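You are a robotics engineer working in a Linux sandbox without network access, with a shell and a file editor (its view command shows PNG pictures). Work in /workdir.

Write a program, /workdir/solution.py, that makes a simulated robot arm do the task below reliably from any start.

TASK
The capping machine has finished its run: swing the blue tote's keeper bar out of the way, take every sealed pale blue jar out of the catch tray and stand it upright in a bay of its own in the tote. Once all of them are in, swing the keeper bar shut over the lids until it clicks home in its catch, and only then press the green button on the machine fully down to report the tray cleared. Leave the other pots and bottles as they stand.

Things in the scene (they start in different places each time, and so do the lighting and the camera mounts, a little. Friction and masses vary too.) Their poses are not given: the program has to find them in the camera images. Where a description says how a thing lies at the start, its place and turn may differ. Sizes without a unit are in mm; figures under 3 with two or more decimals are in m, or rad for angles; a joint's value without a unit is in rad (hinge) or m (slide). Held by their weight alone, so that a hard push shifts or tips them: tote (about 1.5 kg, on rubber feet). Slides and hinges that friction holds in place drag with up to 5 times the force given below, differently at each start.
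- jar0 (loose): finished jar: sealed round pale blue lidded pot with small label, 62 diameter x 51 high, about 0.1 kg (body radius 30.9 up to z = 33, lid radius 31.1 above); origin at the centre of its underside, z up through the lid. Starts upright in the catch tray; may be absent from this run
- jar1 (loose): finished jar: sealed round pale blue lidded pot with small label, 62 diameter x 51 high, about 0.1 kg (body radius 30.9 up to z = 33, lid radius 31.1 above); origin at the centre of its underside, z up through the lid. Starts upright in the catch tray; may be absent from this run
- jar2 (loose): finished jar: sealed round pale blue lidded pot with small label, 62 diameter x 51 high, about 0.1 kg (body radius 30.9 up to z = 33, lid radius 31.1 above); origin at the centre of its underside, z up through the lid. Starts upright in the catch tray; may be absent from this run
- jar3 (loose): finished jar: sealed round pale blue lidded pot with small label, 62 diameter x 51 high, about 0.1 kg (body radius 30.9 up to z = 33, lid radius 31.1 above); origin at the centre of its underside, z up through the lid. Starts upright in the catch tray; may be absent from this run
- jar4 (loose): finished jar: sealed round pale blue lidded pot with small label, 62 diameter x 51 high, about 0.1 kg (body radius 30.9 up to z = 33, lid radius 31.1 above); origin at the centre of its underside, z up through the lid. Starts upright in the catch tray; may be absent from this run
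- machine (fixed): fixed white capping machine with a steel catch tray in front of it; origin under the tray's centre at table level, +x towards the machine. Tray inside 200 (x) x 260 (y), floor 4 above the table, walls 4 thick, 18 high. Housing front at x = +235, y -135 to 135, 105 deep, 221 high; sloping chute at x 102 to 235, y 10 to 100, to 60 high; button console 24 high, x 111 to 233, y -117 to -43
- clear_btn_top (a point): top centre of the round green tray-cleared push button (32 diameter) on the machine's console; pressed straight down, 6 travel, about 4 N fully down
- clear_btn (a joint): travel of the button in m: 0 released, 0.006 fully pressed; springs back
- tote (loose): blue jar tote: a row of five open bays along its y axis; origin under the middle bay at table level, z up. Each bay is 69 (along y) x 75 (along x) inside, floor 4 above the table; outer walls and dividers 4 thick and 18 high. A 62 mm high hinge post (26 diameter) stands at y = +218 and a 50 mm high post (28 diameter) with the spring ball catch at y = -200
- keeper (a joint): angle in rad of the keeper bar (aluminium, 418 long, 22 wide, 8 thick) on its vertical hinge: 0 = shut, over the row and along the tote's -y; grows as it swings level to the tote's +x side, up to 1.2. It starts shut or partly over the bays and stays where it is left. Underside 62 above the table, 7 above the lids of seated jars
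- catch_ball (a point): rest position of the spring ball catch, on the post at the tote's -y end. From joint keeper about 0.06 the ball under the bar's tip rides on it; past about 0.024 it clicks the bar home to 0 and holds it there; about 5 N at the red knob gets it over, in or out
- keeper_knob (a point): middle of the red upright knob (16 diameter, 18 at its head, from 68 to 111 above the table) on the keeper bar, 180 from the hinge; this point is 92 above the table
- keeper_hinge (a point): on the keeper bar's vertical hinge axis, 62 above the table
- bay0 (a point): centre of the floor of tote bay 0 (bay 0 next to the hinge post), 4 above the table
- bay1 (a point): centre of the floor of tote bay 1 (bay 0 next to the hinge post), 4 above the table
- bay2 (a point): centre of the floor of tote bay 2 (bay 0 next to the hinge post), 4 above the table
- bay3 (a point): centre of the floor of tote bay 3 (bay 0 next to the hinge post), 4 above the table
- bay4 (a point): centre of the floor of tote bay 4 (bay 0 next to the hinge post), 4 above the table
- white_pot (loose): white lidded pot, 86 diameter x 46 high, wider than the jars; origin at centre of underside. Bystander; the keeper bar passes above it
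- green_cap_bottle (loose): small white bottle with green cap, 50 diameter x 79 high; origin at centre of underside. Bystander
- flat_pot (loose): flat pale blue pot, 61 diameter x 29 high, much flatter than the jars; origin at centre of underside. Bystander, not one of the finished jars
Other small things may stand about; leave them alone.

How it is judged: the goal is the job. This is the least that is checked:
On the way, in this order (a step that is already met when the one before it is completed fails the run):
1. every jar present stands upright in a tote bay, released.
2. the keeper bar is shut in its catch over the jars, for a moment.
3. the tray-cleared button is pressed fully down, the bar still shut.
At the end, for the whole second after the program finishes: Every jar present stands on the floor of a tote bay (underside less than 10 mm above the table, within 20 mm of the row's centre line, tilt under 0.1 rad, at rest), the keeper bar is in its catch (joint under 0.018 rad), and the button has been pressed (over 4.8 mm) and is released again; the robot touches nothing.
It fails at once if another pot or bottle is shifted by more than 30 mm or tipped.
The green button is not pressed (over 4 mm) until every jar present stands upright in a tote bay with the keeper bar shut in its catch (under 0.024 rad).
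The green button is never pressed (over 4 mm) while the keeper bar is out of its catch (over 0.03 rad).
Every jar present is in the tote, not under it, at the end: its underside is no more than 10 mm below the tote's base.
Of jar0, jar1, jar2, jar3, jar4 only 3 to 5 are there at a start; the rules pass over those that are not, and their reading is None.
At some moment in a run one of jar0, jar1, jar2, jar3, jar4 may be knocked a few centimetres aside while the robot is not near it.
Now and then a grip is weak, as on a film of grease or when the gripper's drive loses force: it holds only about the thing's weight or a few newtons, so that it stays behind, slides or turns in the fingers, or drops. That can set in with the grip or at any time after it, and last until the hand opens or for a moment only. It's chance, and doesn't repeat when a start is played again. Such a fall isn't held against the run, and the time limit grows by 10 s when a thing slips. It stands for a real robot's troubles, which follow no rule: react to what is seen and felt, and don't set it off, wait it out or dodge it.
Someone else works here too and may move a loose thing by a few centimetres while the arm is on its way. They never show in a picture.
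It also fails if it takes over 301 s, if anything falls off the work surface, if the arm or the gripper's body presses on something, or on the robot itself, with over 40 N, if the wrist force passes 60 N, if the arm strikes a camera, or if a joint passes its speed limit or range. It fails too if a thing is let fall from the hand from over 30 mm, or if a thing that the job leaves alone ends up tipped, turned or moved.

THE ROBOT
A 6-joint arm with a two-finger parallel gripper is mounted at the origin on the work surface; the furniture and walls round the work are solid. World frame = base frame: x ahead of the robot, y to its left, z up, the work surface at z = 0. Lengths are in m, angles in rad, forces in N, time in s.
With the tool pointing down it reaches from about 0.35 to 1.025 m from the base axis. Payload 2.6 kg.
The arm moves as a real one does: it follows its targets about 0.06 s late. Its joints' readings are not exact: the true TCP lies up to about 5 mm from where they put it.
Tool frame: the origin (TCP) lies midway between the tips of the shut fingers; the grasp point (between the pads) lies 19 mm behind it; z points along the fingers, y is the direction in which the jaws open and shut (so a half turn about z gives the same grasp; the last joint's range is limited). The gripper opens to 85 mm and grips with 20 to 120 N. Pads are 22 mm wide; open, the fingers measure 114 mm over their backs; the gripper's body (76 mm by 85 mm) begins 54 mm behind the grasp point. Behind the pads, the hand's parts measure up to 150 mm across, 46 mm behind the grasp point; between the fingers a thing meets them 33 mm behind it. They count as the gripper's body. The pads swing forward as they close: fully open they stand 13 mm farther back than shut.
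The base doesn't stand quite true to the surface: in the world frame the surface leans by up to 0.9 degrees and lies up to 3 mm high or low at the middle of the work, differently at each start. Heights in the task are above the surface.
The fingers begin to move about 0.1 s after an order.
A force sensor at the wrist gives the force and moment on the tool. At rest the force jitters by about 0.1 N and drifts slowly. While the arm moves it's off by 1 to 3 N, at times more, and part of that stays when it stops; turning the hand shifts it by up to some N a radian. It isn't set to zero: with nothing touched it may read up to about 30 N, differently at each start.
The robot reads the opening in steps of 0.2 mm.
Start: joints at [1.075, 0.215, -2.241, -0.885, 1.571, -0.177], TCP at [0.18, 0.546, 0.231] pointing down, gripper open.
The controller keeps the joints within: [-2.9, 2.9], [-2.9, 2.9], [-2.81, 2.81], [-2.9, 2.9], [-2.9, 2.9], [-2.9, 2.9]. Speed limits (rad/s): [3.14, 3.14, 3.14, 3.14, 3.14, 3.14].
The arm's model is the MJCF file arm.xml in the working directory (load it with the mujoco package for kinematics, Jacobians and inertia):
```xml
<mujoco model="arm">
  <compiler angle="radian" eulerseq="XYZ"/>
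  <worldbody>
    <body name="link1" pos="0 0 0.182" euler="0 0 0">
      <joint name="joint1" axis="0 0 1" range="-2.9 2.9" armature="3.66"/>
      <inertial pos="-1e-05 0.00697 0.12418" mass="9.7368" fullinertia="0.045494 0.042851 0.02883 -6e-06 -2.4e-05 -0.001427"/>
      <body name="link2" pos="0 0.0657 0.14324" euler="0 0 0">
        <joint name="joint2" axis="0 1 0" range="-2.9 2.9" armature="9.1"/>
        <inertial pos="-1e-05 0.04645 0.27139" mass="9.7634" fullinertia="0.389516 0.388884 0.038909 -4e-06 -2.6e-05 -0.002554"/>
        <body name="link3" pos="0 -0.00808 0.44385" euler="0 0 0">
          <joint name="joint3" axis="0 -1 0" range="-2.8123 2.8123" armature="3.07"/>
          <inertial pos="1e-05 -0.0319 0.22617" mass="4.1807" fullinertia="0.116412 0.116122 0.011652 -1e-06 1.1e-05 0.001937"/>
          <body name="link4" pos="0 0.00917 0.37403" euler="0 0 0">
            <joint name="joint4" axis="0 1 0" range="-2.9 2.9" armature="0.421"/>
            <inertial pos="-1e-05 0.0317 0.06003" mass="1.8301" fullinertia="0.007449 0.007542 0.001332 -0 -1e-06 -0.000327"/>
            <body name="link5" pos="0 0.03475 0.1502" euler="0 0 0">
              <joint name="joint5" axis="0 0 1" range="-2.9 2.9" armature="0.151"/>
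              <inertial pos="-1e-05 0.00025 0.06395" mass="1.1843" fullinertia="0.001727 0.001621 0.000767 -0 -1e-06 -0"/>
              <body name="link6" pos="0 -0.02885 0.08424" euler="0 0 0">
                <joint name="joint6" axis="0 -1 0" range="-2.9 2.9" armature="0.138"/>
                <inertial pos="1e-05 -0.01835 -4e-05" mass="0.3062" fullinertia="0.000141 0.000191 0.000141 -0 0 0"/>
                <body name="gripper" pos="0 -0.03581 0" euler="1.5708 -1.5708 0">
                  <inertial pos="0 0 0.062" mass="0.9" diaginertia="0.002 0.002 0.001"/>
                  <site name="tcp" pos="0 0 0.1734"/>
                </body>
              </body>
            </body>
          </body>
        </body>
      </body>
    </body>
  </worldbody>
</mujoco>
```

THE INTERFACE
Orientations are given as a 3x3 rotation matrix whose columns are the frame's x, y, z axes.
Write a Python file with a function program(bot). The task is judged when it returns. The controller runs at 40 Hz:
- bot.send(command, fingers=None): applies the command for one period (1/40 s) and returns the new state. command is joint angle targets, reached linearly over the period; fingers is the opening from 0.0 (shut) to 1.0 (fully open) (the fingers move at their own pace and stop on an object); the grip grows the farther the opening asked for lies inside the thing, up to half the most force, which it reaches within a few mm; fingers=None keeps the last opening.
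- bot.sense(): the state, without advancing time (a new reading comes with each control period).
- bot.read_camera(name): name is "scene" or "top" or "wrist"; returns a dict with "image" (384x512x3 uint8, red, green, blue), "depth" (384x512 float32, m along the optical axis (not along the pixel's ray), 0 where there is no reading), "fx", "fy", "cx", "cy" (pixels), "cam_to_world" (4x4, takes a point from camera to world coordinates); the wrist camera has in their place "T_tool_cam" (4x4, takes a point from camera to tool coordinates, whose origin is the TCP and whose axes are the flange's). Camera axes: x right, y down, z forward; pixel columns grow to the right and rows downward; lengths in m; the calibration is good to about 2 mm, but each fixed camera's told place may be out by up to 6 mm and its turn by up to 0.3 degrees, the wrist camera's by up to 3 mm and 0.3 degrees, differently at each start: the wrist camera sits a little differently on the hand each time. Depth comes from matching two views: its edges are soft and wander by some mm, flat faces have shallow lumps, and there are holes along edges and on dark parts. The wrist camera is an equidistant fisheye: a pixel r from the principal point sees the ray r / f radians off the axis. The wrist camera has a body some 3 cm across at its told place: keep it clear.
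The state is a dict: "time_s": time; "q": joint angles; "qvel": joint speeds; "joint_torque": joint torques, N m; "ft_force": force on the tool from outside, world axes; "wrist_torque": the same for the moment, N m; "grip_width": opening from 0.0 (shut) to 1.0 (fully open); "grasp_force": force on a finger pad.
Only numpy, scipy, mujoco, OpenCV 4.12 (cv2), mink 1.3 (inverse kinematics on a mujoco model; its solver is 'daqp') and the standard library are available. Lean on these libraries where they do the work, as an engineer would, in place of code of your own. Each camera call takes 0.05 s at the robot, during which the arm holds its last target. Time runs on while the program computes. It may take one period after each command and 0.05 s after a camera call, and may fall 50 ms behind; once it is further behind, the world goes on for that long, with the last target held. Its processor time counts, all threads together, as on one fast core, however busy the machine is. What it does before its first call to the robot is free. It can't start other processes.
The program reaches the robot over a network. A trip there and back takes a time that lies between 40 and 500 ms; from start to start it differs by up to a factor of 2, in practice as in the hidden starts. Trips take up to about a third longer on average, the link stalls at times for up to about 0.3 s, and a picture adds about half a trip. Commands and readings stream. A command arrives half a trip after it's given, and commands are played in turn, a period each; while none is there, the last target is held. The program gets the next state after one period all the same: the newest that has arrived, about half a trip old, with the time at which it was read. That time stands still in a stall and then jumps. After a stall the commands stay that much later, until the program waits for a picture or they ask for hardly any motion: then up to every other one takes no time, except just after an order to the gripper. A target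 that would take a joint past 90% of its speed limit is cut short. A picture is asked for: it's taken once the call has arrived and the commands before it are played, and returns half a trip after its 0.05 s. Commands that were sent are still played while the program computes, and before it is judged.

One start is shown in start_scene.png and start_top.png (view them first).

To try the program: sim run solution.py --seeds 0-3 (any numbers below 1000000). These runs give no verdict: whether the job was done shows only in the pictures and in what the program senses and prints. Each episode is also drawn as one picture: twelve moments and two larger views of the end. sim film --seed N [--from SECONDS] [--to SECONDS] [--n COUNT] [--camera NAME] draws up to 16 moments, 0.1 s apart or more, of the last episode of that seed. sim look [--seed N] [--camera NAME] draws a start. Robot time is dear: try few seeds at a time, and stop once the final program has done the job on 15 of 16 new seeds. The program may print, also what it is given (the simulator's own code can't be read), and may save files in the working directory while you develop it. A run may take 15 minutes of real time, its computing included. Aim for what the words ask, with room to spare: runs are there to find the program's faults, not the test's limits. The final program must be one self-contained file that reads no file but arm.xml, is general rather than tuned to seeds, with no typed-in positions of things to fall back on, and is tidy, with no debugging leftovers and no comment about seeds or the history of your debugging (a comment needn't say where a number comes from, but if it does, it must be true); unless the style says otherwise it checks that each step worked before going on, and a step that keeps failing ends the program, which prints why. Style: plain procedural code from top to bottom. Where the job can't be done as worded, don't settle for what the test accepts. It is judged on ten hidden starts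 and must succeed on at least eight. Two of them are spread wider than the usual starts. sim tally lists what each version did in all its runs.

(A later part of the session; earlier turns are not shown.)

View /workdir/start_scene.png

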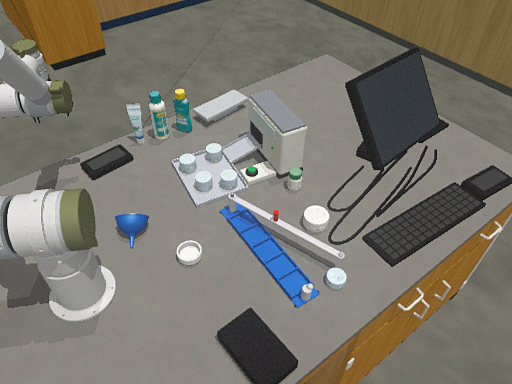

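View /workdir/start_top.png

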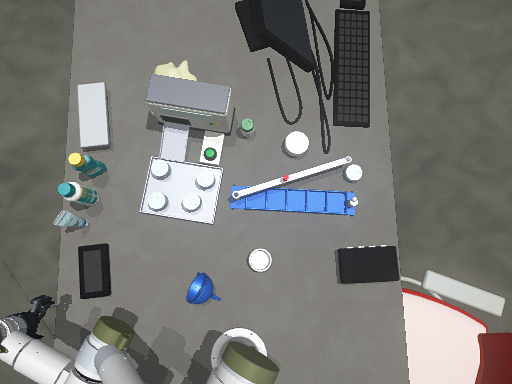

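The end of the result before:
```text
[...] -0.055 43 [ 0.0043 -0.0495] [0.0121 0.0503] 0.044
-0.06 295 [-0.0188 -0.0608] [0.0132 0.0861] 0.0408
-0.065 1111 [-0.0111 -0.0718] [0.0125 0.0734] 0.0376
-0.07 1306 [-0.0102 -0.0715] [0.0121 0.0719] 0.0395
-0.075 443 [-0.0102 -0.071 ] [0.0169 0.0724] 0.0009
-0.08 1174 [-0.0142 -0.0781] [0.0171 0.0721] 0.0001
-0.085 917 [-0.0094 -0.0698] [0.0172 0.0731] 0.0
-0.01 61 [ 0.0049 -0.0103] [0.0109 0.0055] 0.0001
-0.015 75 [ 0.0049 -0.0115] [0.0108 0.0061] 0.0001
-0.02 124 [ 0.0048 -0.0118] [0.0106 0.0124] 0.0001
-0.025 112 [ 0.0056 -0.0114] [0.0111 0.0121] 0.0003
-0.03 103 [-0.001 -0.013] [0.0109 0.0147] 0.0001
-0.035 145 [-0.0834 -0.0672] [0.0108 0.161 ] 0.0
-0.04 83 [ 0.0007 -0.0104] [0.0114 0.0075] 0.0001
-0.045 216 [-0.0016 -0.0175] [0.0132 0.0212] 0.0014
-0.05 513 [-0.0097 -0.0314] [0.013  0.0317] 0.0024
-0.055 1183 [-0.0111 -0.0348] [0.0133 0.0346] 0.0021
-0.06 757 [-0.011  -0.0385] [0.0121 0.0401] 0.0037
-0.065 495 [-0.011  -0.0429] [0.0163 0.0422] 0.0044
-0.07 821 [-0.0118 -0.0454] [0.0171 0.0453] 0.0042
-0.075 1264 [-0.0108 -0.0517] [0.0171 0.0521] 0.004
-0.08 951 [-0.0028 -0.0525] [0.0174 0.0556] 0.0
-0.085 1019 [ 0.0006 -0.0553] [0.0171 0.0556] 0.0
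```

```bash
cd /workdir; python - <<'E'
s=open('dev/p1.py').read()
s=s[:s.index('def find_jars')]
s=s.replace('''    if len(xy) < 100:
        return guess, 0.0
''','''    def residuals(pose):
        return np.append(misses(pose), (pose - guess) * [0.3, 0.3, 0.1])

    if len(xy) < 100:
        return guess, 0.0
''').replace("least_squares(misses,","least_squares(residuals,")
s+='''def find_jars(view, machine):
    """Pale jar-sized tops: centre, height and slope of each, and whether it is flat."""
    heights = height_map(view.points[view.smooth & (view.height < 0.115)])
    on_machine = np.all(np.abs(to_local(machine, MAP_XY) - [0.23, 0]) < [0.11, 0.135], axis=-1)
    raised = (heights > 0.038) & ~on_machine
    solid = ndimage.binary_fill_holes(raised).astype(np.uint8)
    radius = CELL * cv2.distanceTransform(solid, cv2.DIST_L2, 5)[raised]
    cells = np.column_stack([MAP_XY[raised], heights[raised]])
    jars = []
    while radius.max(initial=0) > 0.021:
        size, xy = radius.max(), cells[radius.argmax(), :2]
        radius[distance(cells[:, :2], xy) < size + 0.02] = 0
        for _ in range(3):
            xy = cells[distance(cells[:, :2], xy) < JAR_RADIUS + 0.002, :2].mean(axis=0)
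        middle = cells[distance(cells[:, :2], xy) < 0.022] - np.append(xy, 0)
        plane, share = fit_plane(middle, (0.03, 0.002))
        flat, tilt = share > 0.85, np.arctan(distance(plane[:2], 0))
        pale = view.pale[(distance(view.xy, xy) < 0.025) & (view.height > 0.038)].mean() > 0.7
        if pale and size < 0.034 and plane[2] < 0.077:
            jars.append(SimpleNamespace(xy=xy, top=plane[2], slope=plane[:2], tilt=tilt, flat=flat))
    return jars


def bay_of(jar, tote):
    """The bay on whose floor the jar stands upright, or None."""
    offsets = distance(to_table(tote, BAYS), jar.xy)
    seated = jar.flat and jar.tilt < 0.08 and jar.top < FLOOR + JAR_HEIGHT + 0.007
    return int(offsets.argmin()) if seated and offsets.min() < 0.015 else None


def jar_in_hand(view, hand):
    """How the jar sits in the hand: its underside's offset and depth from the TCP, and its tilt."""
    local = to_local(hand[[0, 1, 3]], view.xy)
    rise = view.height - hand[2]
    near = (view.pale & view.smooth & (abs(local[:, 1]) < 0.022) & (abs(local[:, 0]) < 0.05)
            & (rise > 0.005) & (rise < GRIP_DEPTH + 0.02))
    points = np.column_stack([local[near], rise[near]])
    middle = points[distance(points[:, :2], 0) < 0.02]
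    if len(middle) < 200:
        return None
    plane, share = fit_plane(middle, (0.02, 0.003, 0.0015))
    lid = points[abs(points[:, :2] @ plane[:2] + plane[2] - points[:, 2]) < 0.003]
    ahead = np.percentile(lid[:, 0] - np.sqrt(JAR_RADIUS ** 2 - lid[:, 1] ** 2), 99)
    top = plane[2] + plane[0] * ahead
    tilt = np.arctan(abs(plane[0]))
    return SimpleNamespace(ahead=ahead + JAR_HEIGHT * np.sin(np.arctan(plane[0])), tilt=tilt,
                           depth=JAR_HEIGHT * np.cos(tilt) + JAR_RADIUS * np.sin(tilt) - top,
                           secure=share > 0.8 and tilt < 0.09 and top > GRIP_DEPTH - 0.01)


# ---------------------------------------------------------------- free space

def hand_clearance(obstacles, hand, opening):
    """Least sideways gap between the hand's parts and the obstacle points they reach down to."""
    local = to_local(hand[[0, 1, 3]], obstacles[:, :2])
    parts = [(0.005, 0.0, [0.011, opening / 2 + 0.015]),        # fingers
             (0.045, 0.0, [0.020, 0.075]),                      # knuckles
             (0.068, 0.0, [0.040, 0.045]),                      # body
             (0.115, 0.06, [0.035, 0.045])]                     # camera
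    gap = 1.0
    for rise, ahead, half_size in parts:
        beside = np.abs(local[obstacles[:, 2] > hand[2] + rise] - [ahead, 0]) - half_size
        gaps = distance(np.maximum(beside, 0), 0) + np.minimum(beside.max(axis=1), 0)
        gap = gaps.min(initial=gap)
    return gap


def choose_yaw(rig, xy, height, opening, preferred):
    """The yaw nearest the preferred one that leaves room round a jar at xy, and that room."""
    heights = cv2.medianBlur(rig.heights, 3)
    reach = distance(MAP_XY, xy)
    near = (reach > JAR_RADIUS + 0.007) & (reach < 0.13) & (heights > height)
    obstacles = np.column_stack([MAP_XY[near], heights[near]])
    yaws = wrap(preferred + np.radians(np.arange(0, 360, 5)))
    yaws = yaws[abs(yaws - np.arctan2(xy[1], xy[0])) < 2.5]
    room = np.array([hand_clearance(obstacles, np.r_[xy, height, yaw], opening) for yaw in yaws])
    best = np.argmax(np.minimum(room, 0.016) - 0.002 * abs(yaws - preferred))
    return yaws[best], room[best]


def highest_within(rig, radius):
    size = int(2 * radius / CELL) | 1
    disc = cv2.getStructuringElement(cv2.MORPH_ELLIPSE, (size, size))
    return cv2.dilate(cv2.medianBlur(rig.heights, 3), disc)


def plan_carry(rig, goal):
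    """A low, short two-leg route for a jar: its corner, and the height for the jar's underside."""
    ground = np.maximum(highest_within(rig, JAR_RADIUS + 0.014), highest_within(rig, 0.06) - 0.02)
    ground = np.maximum(np.maximum(ground, highest_within(rig, 0.09) - 0.06), WALL_TOP)
    start = rig.hand[:2]
    corners = MAP_XY[::8, ::8].reshape(-1, 2)
    length = distance(corners, start) + distance(corners, goal)
    usable = (length < distance(start, goal) + 0.2) & (distance(corners, 0) > 0.37)
    corners, length = corners[usable], length[usable]
    routes = np.concatenate([np.linspace(start, corners, 60), np.linspace(corners, goal, 60)])
    cells = np.moveaxis((routes - MAP_ORIGIN) / CELL, -1, 0)
    under = ndimage.map_coordinates(ground, cells, order=0, mode="nearest")
    best = np.argmin(length + 6 * under.max(axis=0) + 6 * under.mean(axis=0))
    return corners[best], under[:60, best].max() + 0.011, under[60:, best].max() + 0.011


def nearest_bare_spot(rig):
    bare = ((highest_within(rig, JAR_RADIUS + 0.018) < 0.011) & (rig.heights > -0.01)
            & (highest_within(rig, 0.075) < 0.028) & (distance(MAP_XY, 0) > 0.38))
    return MAP_XY[bare][distance(MAP_XY[bare], rig.hand[:2]).argmin()]


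# ---------------------------------------------------------------- moving and looking

def command(rig, hand):
    """Send one period's joint targets for a hand pose."""
    c, s = heading(hand[3])
    frame = np.array([[c, s, 0, hand[0]], [s, -c, 0, hand[1]], [0, 0, -1, hand[2]], [0, 0, 0, 1]])
    TCP_TASK.set_target(mink.SE3.from_matrix(rig.table @ frame))
    ARM.update(rig.q)
    for _ in range(30):
        if np.abs(TCP_TASK.compute_error(ARM)).max() < 2e-5:
            break
        ARM.integrate_inplace(mink.solve_ik(ARM, [TCP_TASK], 1.0, "daqp", damping=1e-6), 1.0)
    else:
        raise RuntimeError(f"the hand cannot reach {hand.round(3)}")
    rig.q, rig.hand = ARM.q.copy(), hand
    rig.state = rig.bot.send(rig.q, rig.opening / FULL_OPENING)


def hold(rig, seconds):
    for _ in range(round(seconds / PERIOD)):
        command(rig, rig.hand)


def set_opening(rig, opening, seconds=0.5):
    rig.opening = opening
    hold(rig, seconds)


def follow(rig, path, seconds, force_limit):
    """Run smoothly along path(0..1). If the force changes too much, back off and return False."""
    unloaded = rig.state["ft_force"]
    for t in np.linspace(0, 1, int(seconds / PERIOD) + 2)[1:]:
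        command(rig, path(t ** 3 * (10 - 15 * t + 6 * t ** 2)))
        if distance(rig.state["ft_force"], unloaded) > force_limit:
            felt_at = np.append(tool_frame(rig, rig.state["q"])[:3, 3], rig.hand[3])
            steps = int(distance(felt_at, rig.hand) / 0.006) + 3
            for hand in np.linspace(rig.hand, felt_at, steps)[1:]:
                command(rig, hand)
            hold(rig, 0.4)
            return False
    return True


def move(rig, xy=None, height=None, yaw=None, speed=0.25, force_limit=np.inf):
    """Straight move of the hand; what is not given stays as it is."""
    start, goal = rig.hand, rig.hand.copy()
    for part, value in ((slice(2), xy), (2, height), (3, yaw)):
        if value is not None:
            goal[part] = value
    length = distance(goal[:3], start[:3])
    seconds = max(length / speed, 2.2 * np.sqrt(length), abs(goal[3] - start[3]) / 1.0)
    return follow(rig, lambda s: start + s * (goal - start), seconds, force_limit)


def travel(rig, xy, height, yaw):
    """Move the empty hand over everything on the table."""
    if rig.hand[2] < TRAVEL_HEIGHT:
        move(rig, height=TRAVEL_HEIGHT)
    if not (move(rig, xy, max(height, TRAVEL_HEIGHT), wrap(yaw), force_limit=25)
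            and move(rig, height=height, force_limit=15)):
        raise RuntimeError("the hand ran into something on its way")


def settle(rig):
    """Wait for the arm to come to rest on its target."""
    hold(rig, 0.2)
    for _ in range(40):
        miss = distance(tool_frame(rig, rig.state["q"])[:3, 3], rig.hand[:3])
        if miss < 0.0007 and np.abs(rig.state["qvel"]).max() < 0.02:
            return
        hold(rig, PERIOD)


def feel(rig):
    """The force once every command has been played, which asking for a picture waits for."""
    hold(rig, 0.075)
    rig.bot.read_camera("wrist")
    hold(rig, PERIOD)
    return rig.state["ft_force"]


def feel_down(rig, lowest, unloaded, force, step=0.001):
    """Step down until something pushes back with `force`; False if `lowest` comes first."""
    while feel(rig)[2] - unloaded[2] < force:
        if rig.hand[2] <= lowest:
            return False
        move(rig, height=rig.hand[2] - step)
    return True


def look(rig):
    """Take a wrist view at rest, and enter all but the hand itself in the height map."""
    settle(rig)
    picture = rig.bot.read_camera("wrist")
    rig.state = rig.bot.sense()
    mount = np.array(picture["T_tool_cam"])
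    mount[:2, 3] += rig.mount_shift
    tool = tool_frame(rig, rig.state["q"])
    view = make_view(picture, tool @ mount, fisheye=True)
    view.hand = np.append(tool[:3, 3], rig.hand[3])
    reach = distance(view.xy, tool[:2, 3])
    own = (reach < 0.1) & (view.height > tool[2, 3] - 0.005)
    scene = ~own & (reach < 0.4)
    loose, sure = height_map(view.points[scene]), height_map(view.points[scene & view.smooth])
    rig.heights = np.where(loose > -1, np.minimum(rig.heights, loose), rig.heights)
    rig.heights = np.where(sure > -1, sure, rig.heights)
    return view


def top_view(rig):
    picture = rig.bot.read_camera("top")
    rough = make_view(picture, picture["cam_to_world"], fisheye=False)
    plane, _ = fit_plane(rough.points[abs(rough.height) < 0.04][::10], (0.02, 0.01, 0.006))
    return make_view(picture, np.linalg.inv(plane_frame(plane)) @ picture["cam_to_world"], False)


def survey_tray(rig):
    travel(rig, to_table(rig.machine, [-0.06, 0]), 0.17, rig.machine[2])
    return look(rig)


def survey_tote(rig):
    """Look at the whole tote and find its pose afresh, as it may have been moved."""
    for _ in range(3):
        travel(rig, to_table(rig.tote, [-0.04, 0]), SURVEY_HEIGHT, rig.tote[2])
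        view = look(rig)
        rough = find_tote(view)
        tote = fit_tote(view, rig.tote if rough is None else rough)
        if tote is not None:
            rig.tote = tote
            return view
    raise RuntimeError("the tote is not in sight")


def calibrate(rig):
    """Level the table frame, and find the wrist camera's offset from views half a turn apart."""
    views = [survey_tray(rig)]
    bare = np.abs(to_local(rig.machine, views[0].xy)).max(axis=1) > 0.16
    views.append(look_over_tote(rig))
'''
s=s[:s.index('def calibrate')]
s+='''def level_table_frame(rig):
    """Fit the table frame to the bare surface round the tray and the tote."""
    views = [survey_tray(rig)]
    travel(rig, rig.tote[:2], TRAVEL_HEIGHT, rig.tote[2] + np.pi / 2)
    views.append(look(rig))
    points = np.vstack([view.points[~view.blue & (abs(view.height) < 0.02)
                                    & (distance(view.xy, view.hand[:2]) < 0.3)] for view in views])
    points = points[np.abs(to_local(rig.machine, points[:, :2])).max(axis=1) > 0.16]
    plane, _ = fit_plane(points[::10], (0.012, 0.005, 0.003))
    for share in np.linspace(0, 1, 16):
        rig.table = plane_frame(share * plane)
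        command(rig, rig.hand)


def calibrate_wrist_camera(rig):
    """Seen with the hand half a turn apart, the tote seems to shift by twice the mount's error."""
    for _ in range(3):
        centre, yaw = rig.tote[:2], rig.tote[2] + np.pi / 2
        seen = []
        for facing in (yaw, yaw - np.pi):
            travel(rig, centre, TRAVEL_HEIGHT, facing)
            seen.append(fit_tote(look(rig), rig.tote))
        if seen[0] is not None and seen[1] is not None:
            error = (seen[0] - seen[1])[:2] / 2 @ turn(yaw)
            if distance(error, 0) < 0.008:
                rig.mount_shift = error * [-1, 1]
                return
        survey_tote(rig)
    raise RuntimeError("the wrist camera's views of the tote do not agree")


# ---------------------------------------------------------------- the keeper bar

def hand_at_knob(tote, angle, height):
    """Hand pose round the knob, with the jaws across the bar."""
    along = tote[2] - np.pi / 2 + angle
    return np.r_[to_table(tote, HINGE) + KNOB_ARM * heading(along), height, along]


def swing_keeper(rig, start, goal):
    """Lead the knob round between loose jaws, which cannot wrench the tote about."""
    play = 0.004
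    above = hand_at_knob(rig.tote, start, TRAVEL_HEIGHT)
    rig.opening = 0.055
    travel(rig, above[:2], above[2], above[3])
    view = look(rig)
    tote, knob = fit_tote(view, rig.tote), find_knob(view, rig.tote)
    if tote is None or knob is None or distance(knob, above[:2]) > 0.008:
        return
    start = keeper_angle(view, tote)
    end = goal + np.sign(goal - start) * play / KNOB_ARM
    grip = hand_at_knob(tote, start, 0.082)
    if move(rig, grip[:2], grip[2], grip[3], speed=0.06, force_limit=10):
        set_opening(rig, 2 * (KNOB_RADIUS + play))
        near_catch = np.clip(0.12, min(start, end), max(start, end))
        for a, b in ((start, near_catch), (near_catch, end)):
            pace = 0.07 if max(a, b) <= 0.12 else 0.3
            if not follow(rig, lambda s: hand_at_knob(tote, a + s * (b - a), grip[2]),
                          abs(b - a) / pace, force_limit=28):
                break
        settle(rig)
        set_opening(rig, 0.055)
    move(rig, height=TRAVEL_HEIGHT)
    old_bar = np.abs(to_local(grip[[0, 1, 3]], MAP_XY) - [0.05, 0]) < [0.21, 0.025]
    rig.heights[old_bar.all(axis=-1)] = 0


def free_swing(view, tote, angle):
    """How far the bar can open before it comes near a pot or bottle tall enough to be struck."""
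    tall = height_map(view.points[view.smooth & (view.height > 0.058) & (view.height < 0.16)]) > 0
    stout = ndimage.binary_opening(tall, np.ones((13, 13)))
    arm = to_local(tote, MAP_XY[stout]) - HINGE
    reach, bearing = distance(arm, 0), np.arctan2(arm[:, 0], -arm[:, 1])
    ahead = (reach < 0.44) & (reach * (bearing - angle) > 0.04) & (reach > 0.04)
    return (bearing[ahead] - 0.03 / reach[ahead]).min(initial=KEEPER_OPEN)


def open_keeper(rig):
    for _ in range(5):
        view = survey_tote(rig)
        angle = keeper_angle(view, rig.tote)
        goal = free_swing(view, rig.tote, angle)
        if angle > goal - 0.06:
            print(f"keeper open at {angle:.2f} rad")
            return
        swing_keeper(rig, angle, goal)
    raise RuntimeError("the keeper bar will not open")


def shut_keeper(rig):
    angle = keeper_angle(survey_tote(rig), rig.tote)
    for goal in (0.006, 0.0, -0.006, -0.012):
        swing_keeper(rig, angle, goal)
        angle = keeper_angle(survey_tote(rig), rig.tote)
        if angle < KEEPER_HOME:
            print(f"keeper shut at {angle:.3f} rad")
            return
    raise RuntimeError("the keeper bar will not click into its catch")


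# ---------------------------------------------------------------- the jars

def take_stock(rig, expected):
    """The filled bays and the jars still to be stowed; looks about if any are missing."""
    jars = []
    for place in ("tote", "tray", 0.0, -np.pi / 2, np.pi / 2):
        if place == "tote":
            view = survey_tote(rig)
        elif place == "tray":
            view = survey_tray(rig)
        elif len(jars) < expected:
            travel(rig, rig.last_held, SURVEY_HEIGHT, place)
            view = look(rig)
        else:
            break
        for jar in find_jars(view, rig.machine):
            in_tray = np.all(np.abs(to_local(rig.machine, jar.xy)) < [0.1, 0.13])
            in_tote = np.all(np.abs(to_local(rig.tote, jar.xy)) < [0.04, 0.18])
            was_bare = np.median(rig.first_heights[distance(MAP_XY, jar.xy) < 0.02]) < 0.02
            strayed = was_bare and distance(jar.xy, view.hand[:2]) < 0.3
            wanted = place != "tote" if in_tray else in_tote or strayed
            if wanted and all(distance(jar.xy, other.xy) > 0.04 for other in jars):
                jars.append(jar)
    bays = [bay_of(jar, rig.tote) for jar in jars]
    return set(bays) - {None}, [jar for jar, bay in zip(jars, bays) if bay is None]


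def plan_grip(rig, jar):
    """Hand pose and opening for gripping a jar, and the room that leaves."""
    xy, height = jar.xy + 0.015 * jar.slope, max(jar.top - GRIP_DEPTH, WALL_TOP)
    opening = JAR_OPENING if jar.tilt < 0.1 else FULL_OPENING
    yaw, room = choose_yaw(rig, jar.xy, height, opening, wrap(rig.tote[2] - np.pi / 2))
    return SimpleNamespace(xy=xy, height=height, yaw=yaw, opening=opening, room=room)


def check_hand(rig):
    """Look at the held jar; gives the view too. The jar is None if the hand is empty."""
    view = look(rig)
    if rig.state["grip_width"] * FULL_OPENING < 0.045:
        return None, view
    rig.last_held = rig.hand[:2]
    unseen = SimpleNamespace(depth=JAR_HEIGHT - 0.005, secure=False)
    return jar_in_hand(view, view.hand) or unseen, view


def let_go(rig):
    set_opening(rig, JAR_OPENING)
    move(rig, height=TRAVEL_HEIGHT, speed=0.13)


def pick(rig, jar):
    """Close the hand on a jar, after a last look from just above it."""
    grip = plan_grip(rig, jar)
    rig.opening = FULL_OPENING
    for _ in range(3):
        travel(rig, grip.xy, TRAVEL_HEIGHT, grip.yaw)
        move(rig, height=jar.top + 0.04, force_limit=12)
        found = find_jars(look(rig), rig.machine)
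        jar = min(found, key=lambda other: distance(other.xy, grip.xy), default=None)
        if jar is None or distance(jar.xy, grip.xy) > 0.055:
            return False
        grip = plan_grip(rig, jar)
        if distance(grip.xy, rig.hand[:2]) < 0.012:
            break
    rig.opening = grip.opening
    move(rig, grip.xy, jar.top + 0.012, grip.yaw)
    settle(rig)
    if not move(rig, height=grip.height, speed=0.04, force_limit=7):
        return False
    set_opening(rig, 0.04, 0.7)
    if abs(rig.state["grip_width"] * FULL_OPENING - 2 * JAR_RADIUS) > 0.008:
        let_go(rig)
        return False
    rig.heights[distance(MAP_XY, jar.xy) < JAR_RADIUS + 0.009] = FLOOR
    rig.last_held = jar.xy
    return True


def put_aside(rig, held):
    """Stand a jar that has shifted in the fingers on a bare spot, to be gripped afresh."""
    print("the jar has shifted in the fingers: setting it down")
    move(rig, height=max(rig.hand[2], WALL_TOP + 0.01 + held.depth))
    carry(rig, nearest_bare_spot(rig), rig.hand[3], held)
    held, _ = check_hand(rig)
    if held is not None:
        unloaded = feel(rig)
        move(rig, height=FLOOR + 0.006 + held.depth, speed=0.02, force_limit=5)
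        feel_down(rig, max(held.depth - 0.012, 0.008), unloaded, 2.5, step=0.0015)
    let_go(rig)


def carry(rig, goal, yaw, held):
    corner, first_height, second_height = plan_carry(rig, goal)
    legs = distance([rig.hand[:2], goal], corner)
    corner_yaw = rig.hand[3] + (yaw - rig.hand[3]) * legs[0] / (legs.sum() + 1e-9)
    for xy, height, facing in ((corner, first_height, corner_yaw), (goal, second_height, yaw)):
        move(rig, height=height + held.depth)
        rig.last_held = (rig.hand[:2] + xy) / 2
        if not move(rig, xy, yaw=facing, speed=0.17, force_limit=12):
            return
        if rig.state["grip_width"] * FULL_OPENING < 0.045:
            return


def lower_into_bay(rig, held):
    """Feel the jar past the rim of the bay and down on to its floor."""
    rim, floor = WALL_TOP + held.depth, FLOOR + held.depth
    move(rig, height=rim + 0.004)
    settle(rig)
    unloaded = feel(rig)
    if feel_down(rig, rim - 0.003, unloaded, 4.0, step=0.002):
        return False
    if not move(rig, height=floor + 0.003, speed=0.015, force_limit=6):
        return False
    feel_down(rig, floor - 0.004, unloaded, 2.0)
    return True


def stow(rig, bay):
    """Lift the gripped jar, carry it to the tote and stand it in the bay."""
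    move(rig, height=rig.hand[2] + 0.025, speed=0.06)
    held, _ = check_hand(rig)
    for _ in range(4):
        if held is None or not held.secure:
            break
        target = to_table(rig.tote, BAYS[bay])
        yaw, _ = choose_yaw(rig, target, FLOOR + held.depth, JAR_OPENING,
                            wrap(rig.tote[2] - np.pi / 2))
        beside = to_table(rig.tote, BAYS[bay] - [0.045, 0])
        carry(rig, beside, yaw, held)
        held, view = check_hand(rig)
        if held is None or not held.secure:
            break
        tote = fit_tote(view, rig.tote)
        if (tote is None or distance(to_table(tote, BAYS[bay]), target) > 0.006
                or distance(rig.hand[:2], beside) > 0.005):
            survey_tote(rig)
        else:
            xy = to_table(tote, BAYS[bay]) - held.ahead * heading(yaw)
            if move(rig, xy, speed=0.07, force_limit=8) and lower_into_bay(rig, held):
                let_go(rig)
                return
            print(f"the jar met something on its way into bay {bay}")
            move(rig, height=WALL_TOP + 0.012 + held.depth)
        held, _ = check_hand(rig)
    if held is None:
        print("the jar has slipped out of the hand")
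        let_go(rig)
    else:
        put_aside(rig, held)


def stow_all_jars(rig):
    total = failures = 0
    stowed = -1
    while failures < 6:
        filled, loose = take_stock(rig, total)
        total = min(max(total, len(filled) + len(loose)), len(BAYS))
        failures = 0 if len(filled) > stowed else failures + 1
        stowed = max(stowed, len(filled))
        print(f"{rig.state['time_s']:.0f} s: {len(filled)} of {total} jars in the tote")
        if filled and len(filled) == total:
            return
        standing = [jar for jar in loose if jar.flat and jar.tilt < 0.7]
        if not standing:
            continue
        order = (0, 1, 2, 3, 4) if total == len(BAYS) else (1, 2, 3, 4, 0)
        bay = next(bay for bay in order if bay not in filled)
        way_in = to_table(rig.tote, [-0.08, 0.1])
        jar = min(standing, key=lambda jar: distance(jar.xy, way_in)
                  - 50 * min(plan_grip(rig, jar).room, 0.005))
        if pick(rig, jar):
            stow(rig, bay)
    raise RuntimeError(f"{total - stowed} of {total} jars are lost, on their side or will not go in")


# ---------------------------------------------------------------- the button

def press_button(rig):
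    """Press with the shut fingertips until the button is felt to bottom out."""
    rig.opening = 0.0
    yaw = wrap(rig.machine[2] - np.pi / 2)
    for _ in range(3):
        travel(rig, rig.button[:2] - 0.04 * heading(yaw) - 0.02 * heading(rig.machine[2]),
               TRAVEL_HEIGHT, yaw)
        button = find_button(look(rig), rig.machine)
        if button is None:
            continue
        move(rig, button[:2], button[2] + 0.04, force_limit=10)
        if not move(rig, height=button[2] + 0.005, speed=0.04, force_limit=8):
            continue
        settle(rig)
        unloaded = feel(rig)
        bottomed = feel_down(rig, button[2] - 0.014, unloaded, 9.0, step=0.0007)
        sunk = button[2] - rig.hand[2]
        hold(rig, 0.2)
        move(rig, height=TRAVEL_HEIGHT)
        if bottomed and sunk > 0.003:
            print(f"button pressed to its stop, {1000 * sunk:.1f} mm down")
            return
    raise RuntimeError("the button could not be pressed")


# ---------------------------------------------------------------- the job

def program(bot):
    state = bot.sense()
    rig = SimpleNamespace(bot=bot, state=state, q=np.array(state["q"]), opening=FULL_OPENING,
                          table=np.eye(4), mount_shift=np.zeros(2))
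    tool = tool_frame(rig, rig.q)
    rig.hand = np.append(tool[:3, 3], np.arctan2(tool[1, 0], tool[0, 0]))
    try:
        view = top_view(rig)
        rig.machine = find_machine(view)
        rig.button = find_button(view, rig.machine)
        rig.tote = find_tote(view)
        if rig.tote is None:
            raise RuntimeError("the tote is not in sight")
        rig.first_heights = height_map(view.points[view.smooth])
        rig.heights = rig.first_heights.copy()
        rig.last_held = rig.machine[:2]

        level_table_frame(rig)
        calibrate_wrist_camera(rig)
        open_keeper(rig)
        stow_all_jars(rig)
        shut_keeper(rig)
        press_button(rig)
        settle(rig)
        print("tray cleared and reported")
    except RuntimeError as reason:
        print(f"stopped: {reason}")
'''
# machine pose from housing and button is enough: no tray fit
a=s.index('def fit_tray');b=s.index('def keeper_angle');s=s[:a]+s[b:]
s=s.replace("TRAY_WALLS = (np.array([-0.102, 0.102]), np.array([-0.132, 0.132]))\n","")
open('solution.py','w').write(s)
E
cat > dev/hook.py <<'E'

import pickle as _p, traceback as _tb
np.set_printoptions(precision=4,suppress=True,linewidth=200)
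_D=dict(log=[],views=[],ev=[]);_R=[None]
def _w(name,show):
    f=globals()[name]
    def g(*a,**k):
        r=f(*a,**k); m=show(r,*a)
        if m is not None: _D['ev'].append('%.1f %s %s'%(_R[0].state['time_s'] if _R[0] else 0,name,m))
        return r
    globals()[name]=g
def _c(r,rig,h):
    _R[0]=rig;s=rig.state;_D['log'].append(np.r_[s['time_s'],h,s['ft_force'],s['grip_width']*.085,s['grasp_force'],s['q']])
def _ns(n): return n and ' '.join('%s=%s'%(k,np.round(v,4)) for k,v in vars(n).items())
_w('command',_c)
_w('make_view',lambda r,p,T,*a:_D['views'].append((_R[0].state['time_s'] if _R[0] else 0,p,T,_R[0] and _R[0].hand)))
_w('jar_in_hand',lambda r,*a:str(_ns(r)))
_w('plan_grip',lambda r,rig,j:_ns(r)+' | top %.4f tilt %.3f'%(j.top,j.tilt))
_w('plan_carry',lambda r,rig,g:'%s %s %s %.3f %.3f'%(rig.hand[:2],r[0],g,r[1],r[2]))
_w('fit_walls',lambda r,xy,*a:'%s %.2f n=%d'%(r[0],r[1],len(xy)))
_w('keeper_angle',lambda r,*a:'%.4f'%r)
_w('free_swing',lambda r,*a:'%.4f'%r)
_w('follow',lambda r,rig,*a:None if r else 'BLOCKED %s'%rig.hand)
_w('feel_down',lambda r,rig,lo,u,*a:'%s hand %s above lowest %.4f F %s'%(r,rig.hand,rig.hand[2]-lo,rig.state['ft_force']-u))
_w('calibrate_wrist_camera',lambda r,rig:'%s %s'%(rig.mount_shift,rig.table[2]))
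_w('bay_of',lambda r,j,t:'%s %s top %.4f tilt %.3f flat %s'%(r,to_local(t,j.xy)-(0 if r is None else BAYS[r]),j.top,j.tilt,j.flat))
_w('find_button',lambda r,*a:str(r))
_w('pick',lambda r,*a:str(r))
_prog=program
def program(bot):
    _old=_w
    global command
    c=command
    def save():
        k=int(abs(_D['views'][0][2][0,3])*1e6);_D['table']=_R[0] and _R[0].table;_D['machine']=_R[0] and _R[0].machine;_D['heights']=_R[0] and _R[0].heights
        _p.dump(_D,open('/workdir/dev/r_%d.pkl'%k,'wb'));open('/workdir/dev/r_%d.txt'%k,'w').write('\n'.join(_D['ev'])+'\n');print('log',k)
    try: _prog(bot)
    finally: save()
E
cat > dev/go.sh <<'E'
cd /workdir; cat solution.py dev/hook.py > dev/dbg.py; sim run dev/dbg.py --seeds $1
E
time sh dev/go.sh 6; cat dev/r_*.txt; df -h .
```

```text
seed 6: ran (83.53 s, 3.38 s of it while the program computed)
  peaks (forces smoothed over 0.04 s; joint_speed as a share of its limit): {'wrist_N': 8.53, 'joint_speed': 0.81}; upsets: ['jar0 knocked at 19.8 s']
  printed:
    keeper open at 0.85 rad
    25 s: 0 of 3 jars in the tote
    33 s: 0 of 4 jars in the tote
    41 s: 0 of 4 jars in the tote
    51 s: 0 of 4 jars in the tote
    61 s: 0 of 4 jars in the tote
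    71 s: 0 of 4 jars in the tote
    79 s: 0 of 4 jars in the tote
    stopped: 4 of 4 jars are lost, on their side or will not go in
    log 365819
seed 6 drawn, picture: /workdir/pics/film_6_6.png
1 run
0.0 find_button None
0.0 find_button [0.654  0.196  0.0436]
0.0 find_button [0.654  0.196  0.0436]
5.7 fit_walls [ 0.5735 -0.1919 -0.0265] 0.95 n=4317
9.2 fit_walls [ 0.5689 -0.1908 -0.0268] 0.96 n=4484
9.2 calibrate_wrist_camera [ 0.0005 -0.0023] [-0.0082  0.003   1.      0.0112]
12.1 fit_walls [ 0.5708 -0.192  -0.0249] 0.93 n=3346
12.1 keeper_angle 0.2054
12.1 free_swing 0.8700
14.9 fit_walls [ 0.572  -0.1909 -0.0252] 0.94 n=4456
14.9 keeper_angle 0.2047
22.0 fit_walls [ 0.5707 -0.1919 -0.025 ] 0.97 n=3852
22.0 keeper_angle 0.8478
22.0 free_swing 0.8700
22.5 fit_walls [ 0.5708 -0.1919 -0.0258] 0.97 n=3809
25.1 bay_of None [-0.0019  0.5745] top 0.0581 tilt 0.016 flat True
25.1 bay_of None [-0.0169  0.4244] top 0.0578 tilt 0.007 flat True
25.1 bay_of None [-0.0865  0.6039] top 0.0573 tilt 0.010 flat True
25.1 plan_grip xy=[0.5839 0.3825] height=0.0231 yaw=-0.2876 opening=0.077 room=0.016 | top 0.0581 tilt 0.016
25.1 plan_grip xy=[0.5649 0.2327] height=0.0228 yaw=-1.5966 opening=0.077 room=0.018 | top 0.0578 tilt 0.007
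25.1 plan_grip xy=[0.4999 0.4141] height=0.0223 yaw=-1.1603 opening=0.077 room=0.0183 | top 0.0573 tilt 0.010
25.1 plan_grip xy=[0.5649 0.2327] height=0.0228 yaw=-1.5966 opening=0.077 room=0.018 | top 0.0578 tilt 0.007
27.9 pick False
30.8 fit_walls [ 0.5709 -0.1919 -0.0241] 0.97 n=3820
33.3 bay_of None [-0.0011  0.5745] top 0.0580 tilt 0.009 flat True
33.3 bay_of None [-0.0858  0.6043] top 0.0573 tilt 0.006 flat True
33.3 bay_of None [-0.0705  0.5215] top 0.0574 tilt 0.004 flat True
33.3 bay_of None [-0.0161  0.4246] top 0.0577 tilt 0.006 flat True
33.3 plan_grip xy=[0.5837 0.3825] height=0.023 yaw=-0.2859 opening=0.077 room=0.018 | top 0.0580 tilt 0.009
33.3 plan_grip xy=[0.4998 0.4142] height=0.0223 yaw=-1.2458 opening=0.077 room=0.0163 | top 0.0573 tilt 0.006
33.3 plan_grip xy=[0.513  0.3312] height=0.0224 yaw=-1.8567 opening=0.077 room=0.0153 | top 0.0574 tilt 0.004
33.3 plan_grip xy=[0.5651 0.233 ] height=0.0227 yaw=-1.5949 opening=0.077 room=0.0166 | top 0.0577 tilt 0.006
33.3 plan_grip xy=[0.5651 0.233 ] height=0.0227 yaw=-1.5949 opening=0.077 room=0.0166 | top 0.0577 tilt 0.006
36.0 pick False
38.9 fit_walls [ 0.5709 -0.192  -0.0247] 0.97 n=3885
41.4 bay_of None [-0.0166  0.4249] top 0.0577 tilt 0.007 flat True
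41.4 bay_of None [-0.0862  0.6042] top 0.0573 tilt 0.008 flat True
41.4 bay_of None [-0.0709  0.5216] top 0.0575 tilt 0.014 flat True
41.4 bay_of None [-0.001   0.5744] top 0.0581 tilt 0.012 flat True
41.4 plan_grip xy=[0.5649 0.2332] height=0.0227 yaw=-1.5955 opening=0.077 room=0.0234 | top 0.0577 tilt 0.007
41.4 plan_grip xy=[0.4998 0.4141] height=0.0223 yaw=-1.2464 opening=0.077 room=0.0162 | top 0.0573 tilt 0.008
41.4 plan_grip xy=[0.5131 0.3311] height=0.0225 yaw=-1.8573 opening=0.077 room=0.0153 | top 0.0575 tilt 0.014
41.4 plan_grip xy=[0.5843 0.3823] height=0.0231 yaw=-0.2865 opening=0.077 room=0.0166 | top 0.0581 tilt 0.012
41.4 plan_grip xy=[0.5649 0.2332] height=0.0227 yaw=-1.5955 opening=0.077 room=0.0234 | top 0.0577 tilt 0.007
44.2 pick False
47.1 fit_walls [ 0.571  -0.192  -0.0253] 0.97 n=3923
51.2 bay_of None [-0.0169  0.4247] top 0.0577 tilt 0.011 flat True
51.2 bay_of None [-0.0023  0.5748] top 0.0580 tilt 0.010 flat True
51.2 bay_of None [-0.0869  0.6044] top 0.0572 tilt 0.008 flat True
51.2 bay_of None [-0.1153  0.4728] top 0.0564 tilt 0.006 flat True
51.2 plan_grip xy=[0.5649 0.2329] height=0.0227 yaw=-1.5961 opening=0.077 room=0.0185 | top 0.0577 tilt 0.011
51.2 plan_grip xy=[0.5833 0.3827] height=0.023 yaw=-0.1998 opening=0.077 room=0.018 | top 0.0580 tilt 0.010
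51.2 plan_grip xy=[0.4994 0.4145] height=0.0222 yaw=-1.247 opening=0.077 room=0.0166 | top 0.0572 tilt 0.008
51.2 plan_grip xy=[0.4677 0.2835] height=0.0214 yaw=-1.9452 opening=0.077 room=0.0169 | top 0.0564 tilt 0.006
51.2 plan_grip xy=[0.5649 0.2329] height=0.0227 yaw=-1.5961 opening=0.077 room=0.0185 | top 0.0577 tilt 0.011
54.2 pick False
57.0 fit_walls [ 0.5709 -0.192  -0.0259] 0.97 n=3876
60.9 bay_of None [-0.0168  0.4251] top 0.0577 tilt 0.008 flat True
60.9 bay_of None [-0.0021  0.5743] top 0.0580 tilt 0.015 flat True
60.9 bay_of None [-0.0865  0.6044] top 0.0572 tilt 0.006 flat True
60.9 bay_of None [-0.1159  0.4731] top 0.0563 tilt 0.014 flat True
60.9 plan_grip xy=[0.5652 0.2333] height=0.0227 yaw=-1.5967 opening=0.077 room=0.017 | top 0.0577 tilt 0.008
60.9 plan_grip xy=[0.5839 0.3821] height=0.023 yaw=-0.2877 opening=0.077 room=0.0159 | top 0.0580 tilt 0.015
60.9 plan_grip xy=[0.5002 0.4144] height=0.0222 yaw=-1.2476 opening=0.077 room=0.0161 | top 0.0572 tilt 0.006
60.9 plan_grip xy=[0.4674 0.2838] height=0.0213 yaw=-1.9458 opening=0.077 room=0.0174 | top 0.0563 tilt 0.014
60.9 plan_grip xy=[0.5652 0.2333] height=0.0227 yaw=-1.5967 opening=0.077 room=0.017 | top 0.0577 tilt 0.008
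63.9 pick False
66.8 fit_walls [ 0.5708 -0.192  -0.0272] 0.97 n=3886
70.9 bay_of None [-0.0173  0.425 ] top 0.0579 tilt 0.007 flat True
70.9 bay_of None [-0.0026  0.575 ] top 0.0581 tilt 0.008 flat True
70.9 bay_of None [-0.0874  0.6041] top 0.0574 tilt 0.014 flat True
70.9 bay_of None [-0.1164  0.4732] top 0.0565 tilt 0.019 flat True
70.9 plan_grip xy=[0.5651 0.2332] height=0.0229 yaw=-1.598 opening=0.077 room=0.017 | top 0.0579 tilt 0.007
70.9 plan_grip xy=[0.5839 0.3827] height=0.0231 yaw=-0.2017 opening=0.077 room=0.0185 | top 0.0581 tilt 0.008
70.9 plan_grip xy=[0.5001 0.4144] height=0.0224 yaw=-1.2489 opening=0.077 room=0.016 | top 0.0574 tilt 0.014
70.9 plan_grip xy=[0.4676 0.284 ] height=0.0215 yaw=-1.947 opening=0.077 room=0.0161 | top 0.0565 tilt 0.019
70.9 plan_grip xy=[0.5651 0.2332] height=0.0229 yaw=-1.598 opening=0.077 room=0.017 | top 0.0579 tilt 0.007
74.0 pick False
76.8 fit_walls [ 0.5708 -0.1922 -0.0257] 0.97 n=3686
79.3 bay_of None [-0.0172  0.425 ] top 0.0577 tilt 0.008 flat True
79.3 bay_of None [-0.0715  0.5218] top 0.0574 tilt 0.017 flat True
79.3 bay_of None [-0.0021  0.5751] top 0.0581 tilt 0.015 flat True
79.3 bay_of None [-0.0865  0.6042] top 0.0572 tilt 0.001 flat True
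79.3 plan_grip xy=[0.5646 0.2331] height=0.0227 yaw=-1.5965 opening=0.077 room=0.0239 | top 0.0577 tilt 0.008
79.3 plan_grip xy=[0.513  0.3313] height=0.0224 yaw=-1.8582 opening=0.077 room=0.0165 | top 0.0574 tilt 0.017
79.3 plan_grip xy=[0.5837 0.3829] height=0.0231 yaw=-0.2875 opening=0.077 room=0.0178 | top 0.0581 tilt 0.015
79.3 plan_grip xy=[0.4999 0.4141] height=0.0222 yaw=-1.2474 opening=0.077 room=0.016 | top 0.0572 tilt 0.001
79.3 plan_grip xy=[0.5646 0.2331] height=0.0227 yaw=-1.5965 opening=0.077 room=0.0239 | top 0.0577 tilt 0.008
82.1 pick False
Filesystem      Size  Used Avail Use% Mounted on
/dev/vda        252G  1.9G   80G   3% /

real	1m52.925s
user	0m0.035s
sys	0m0.013s
```

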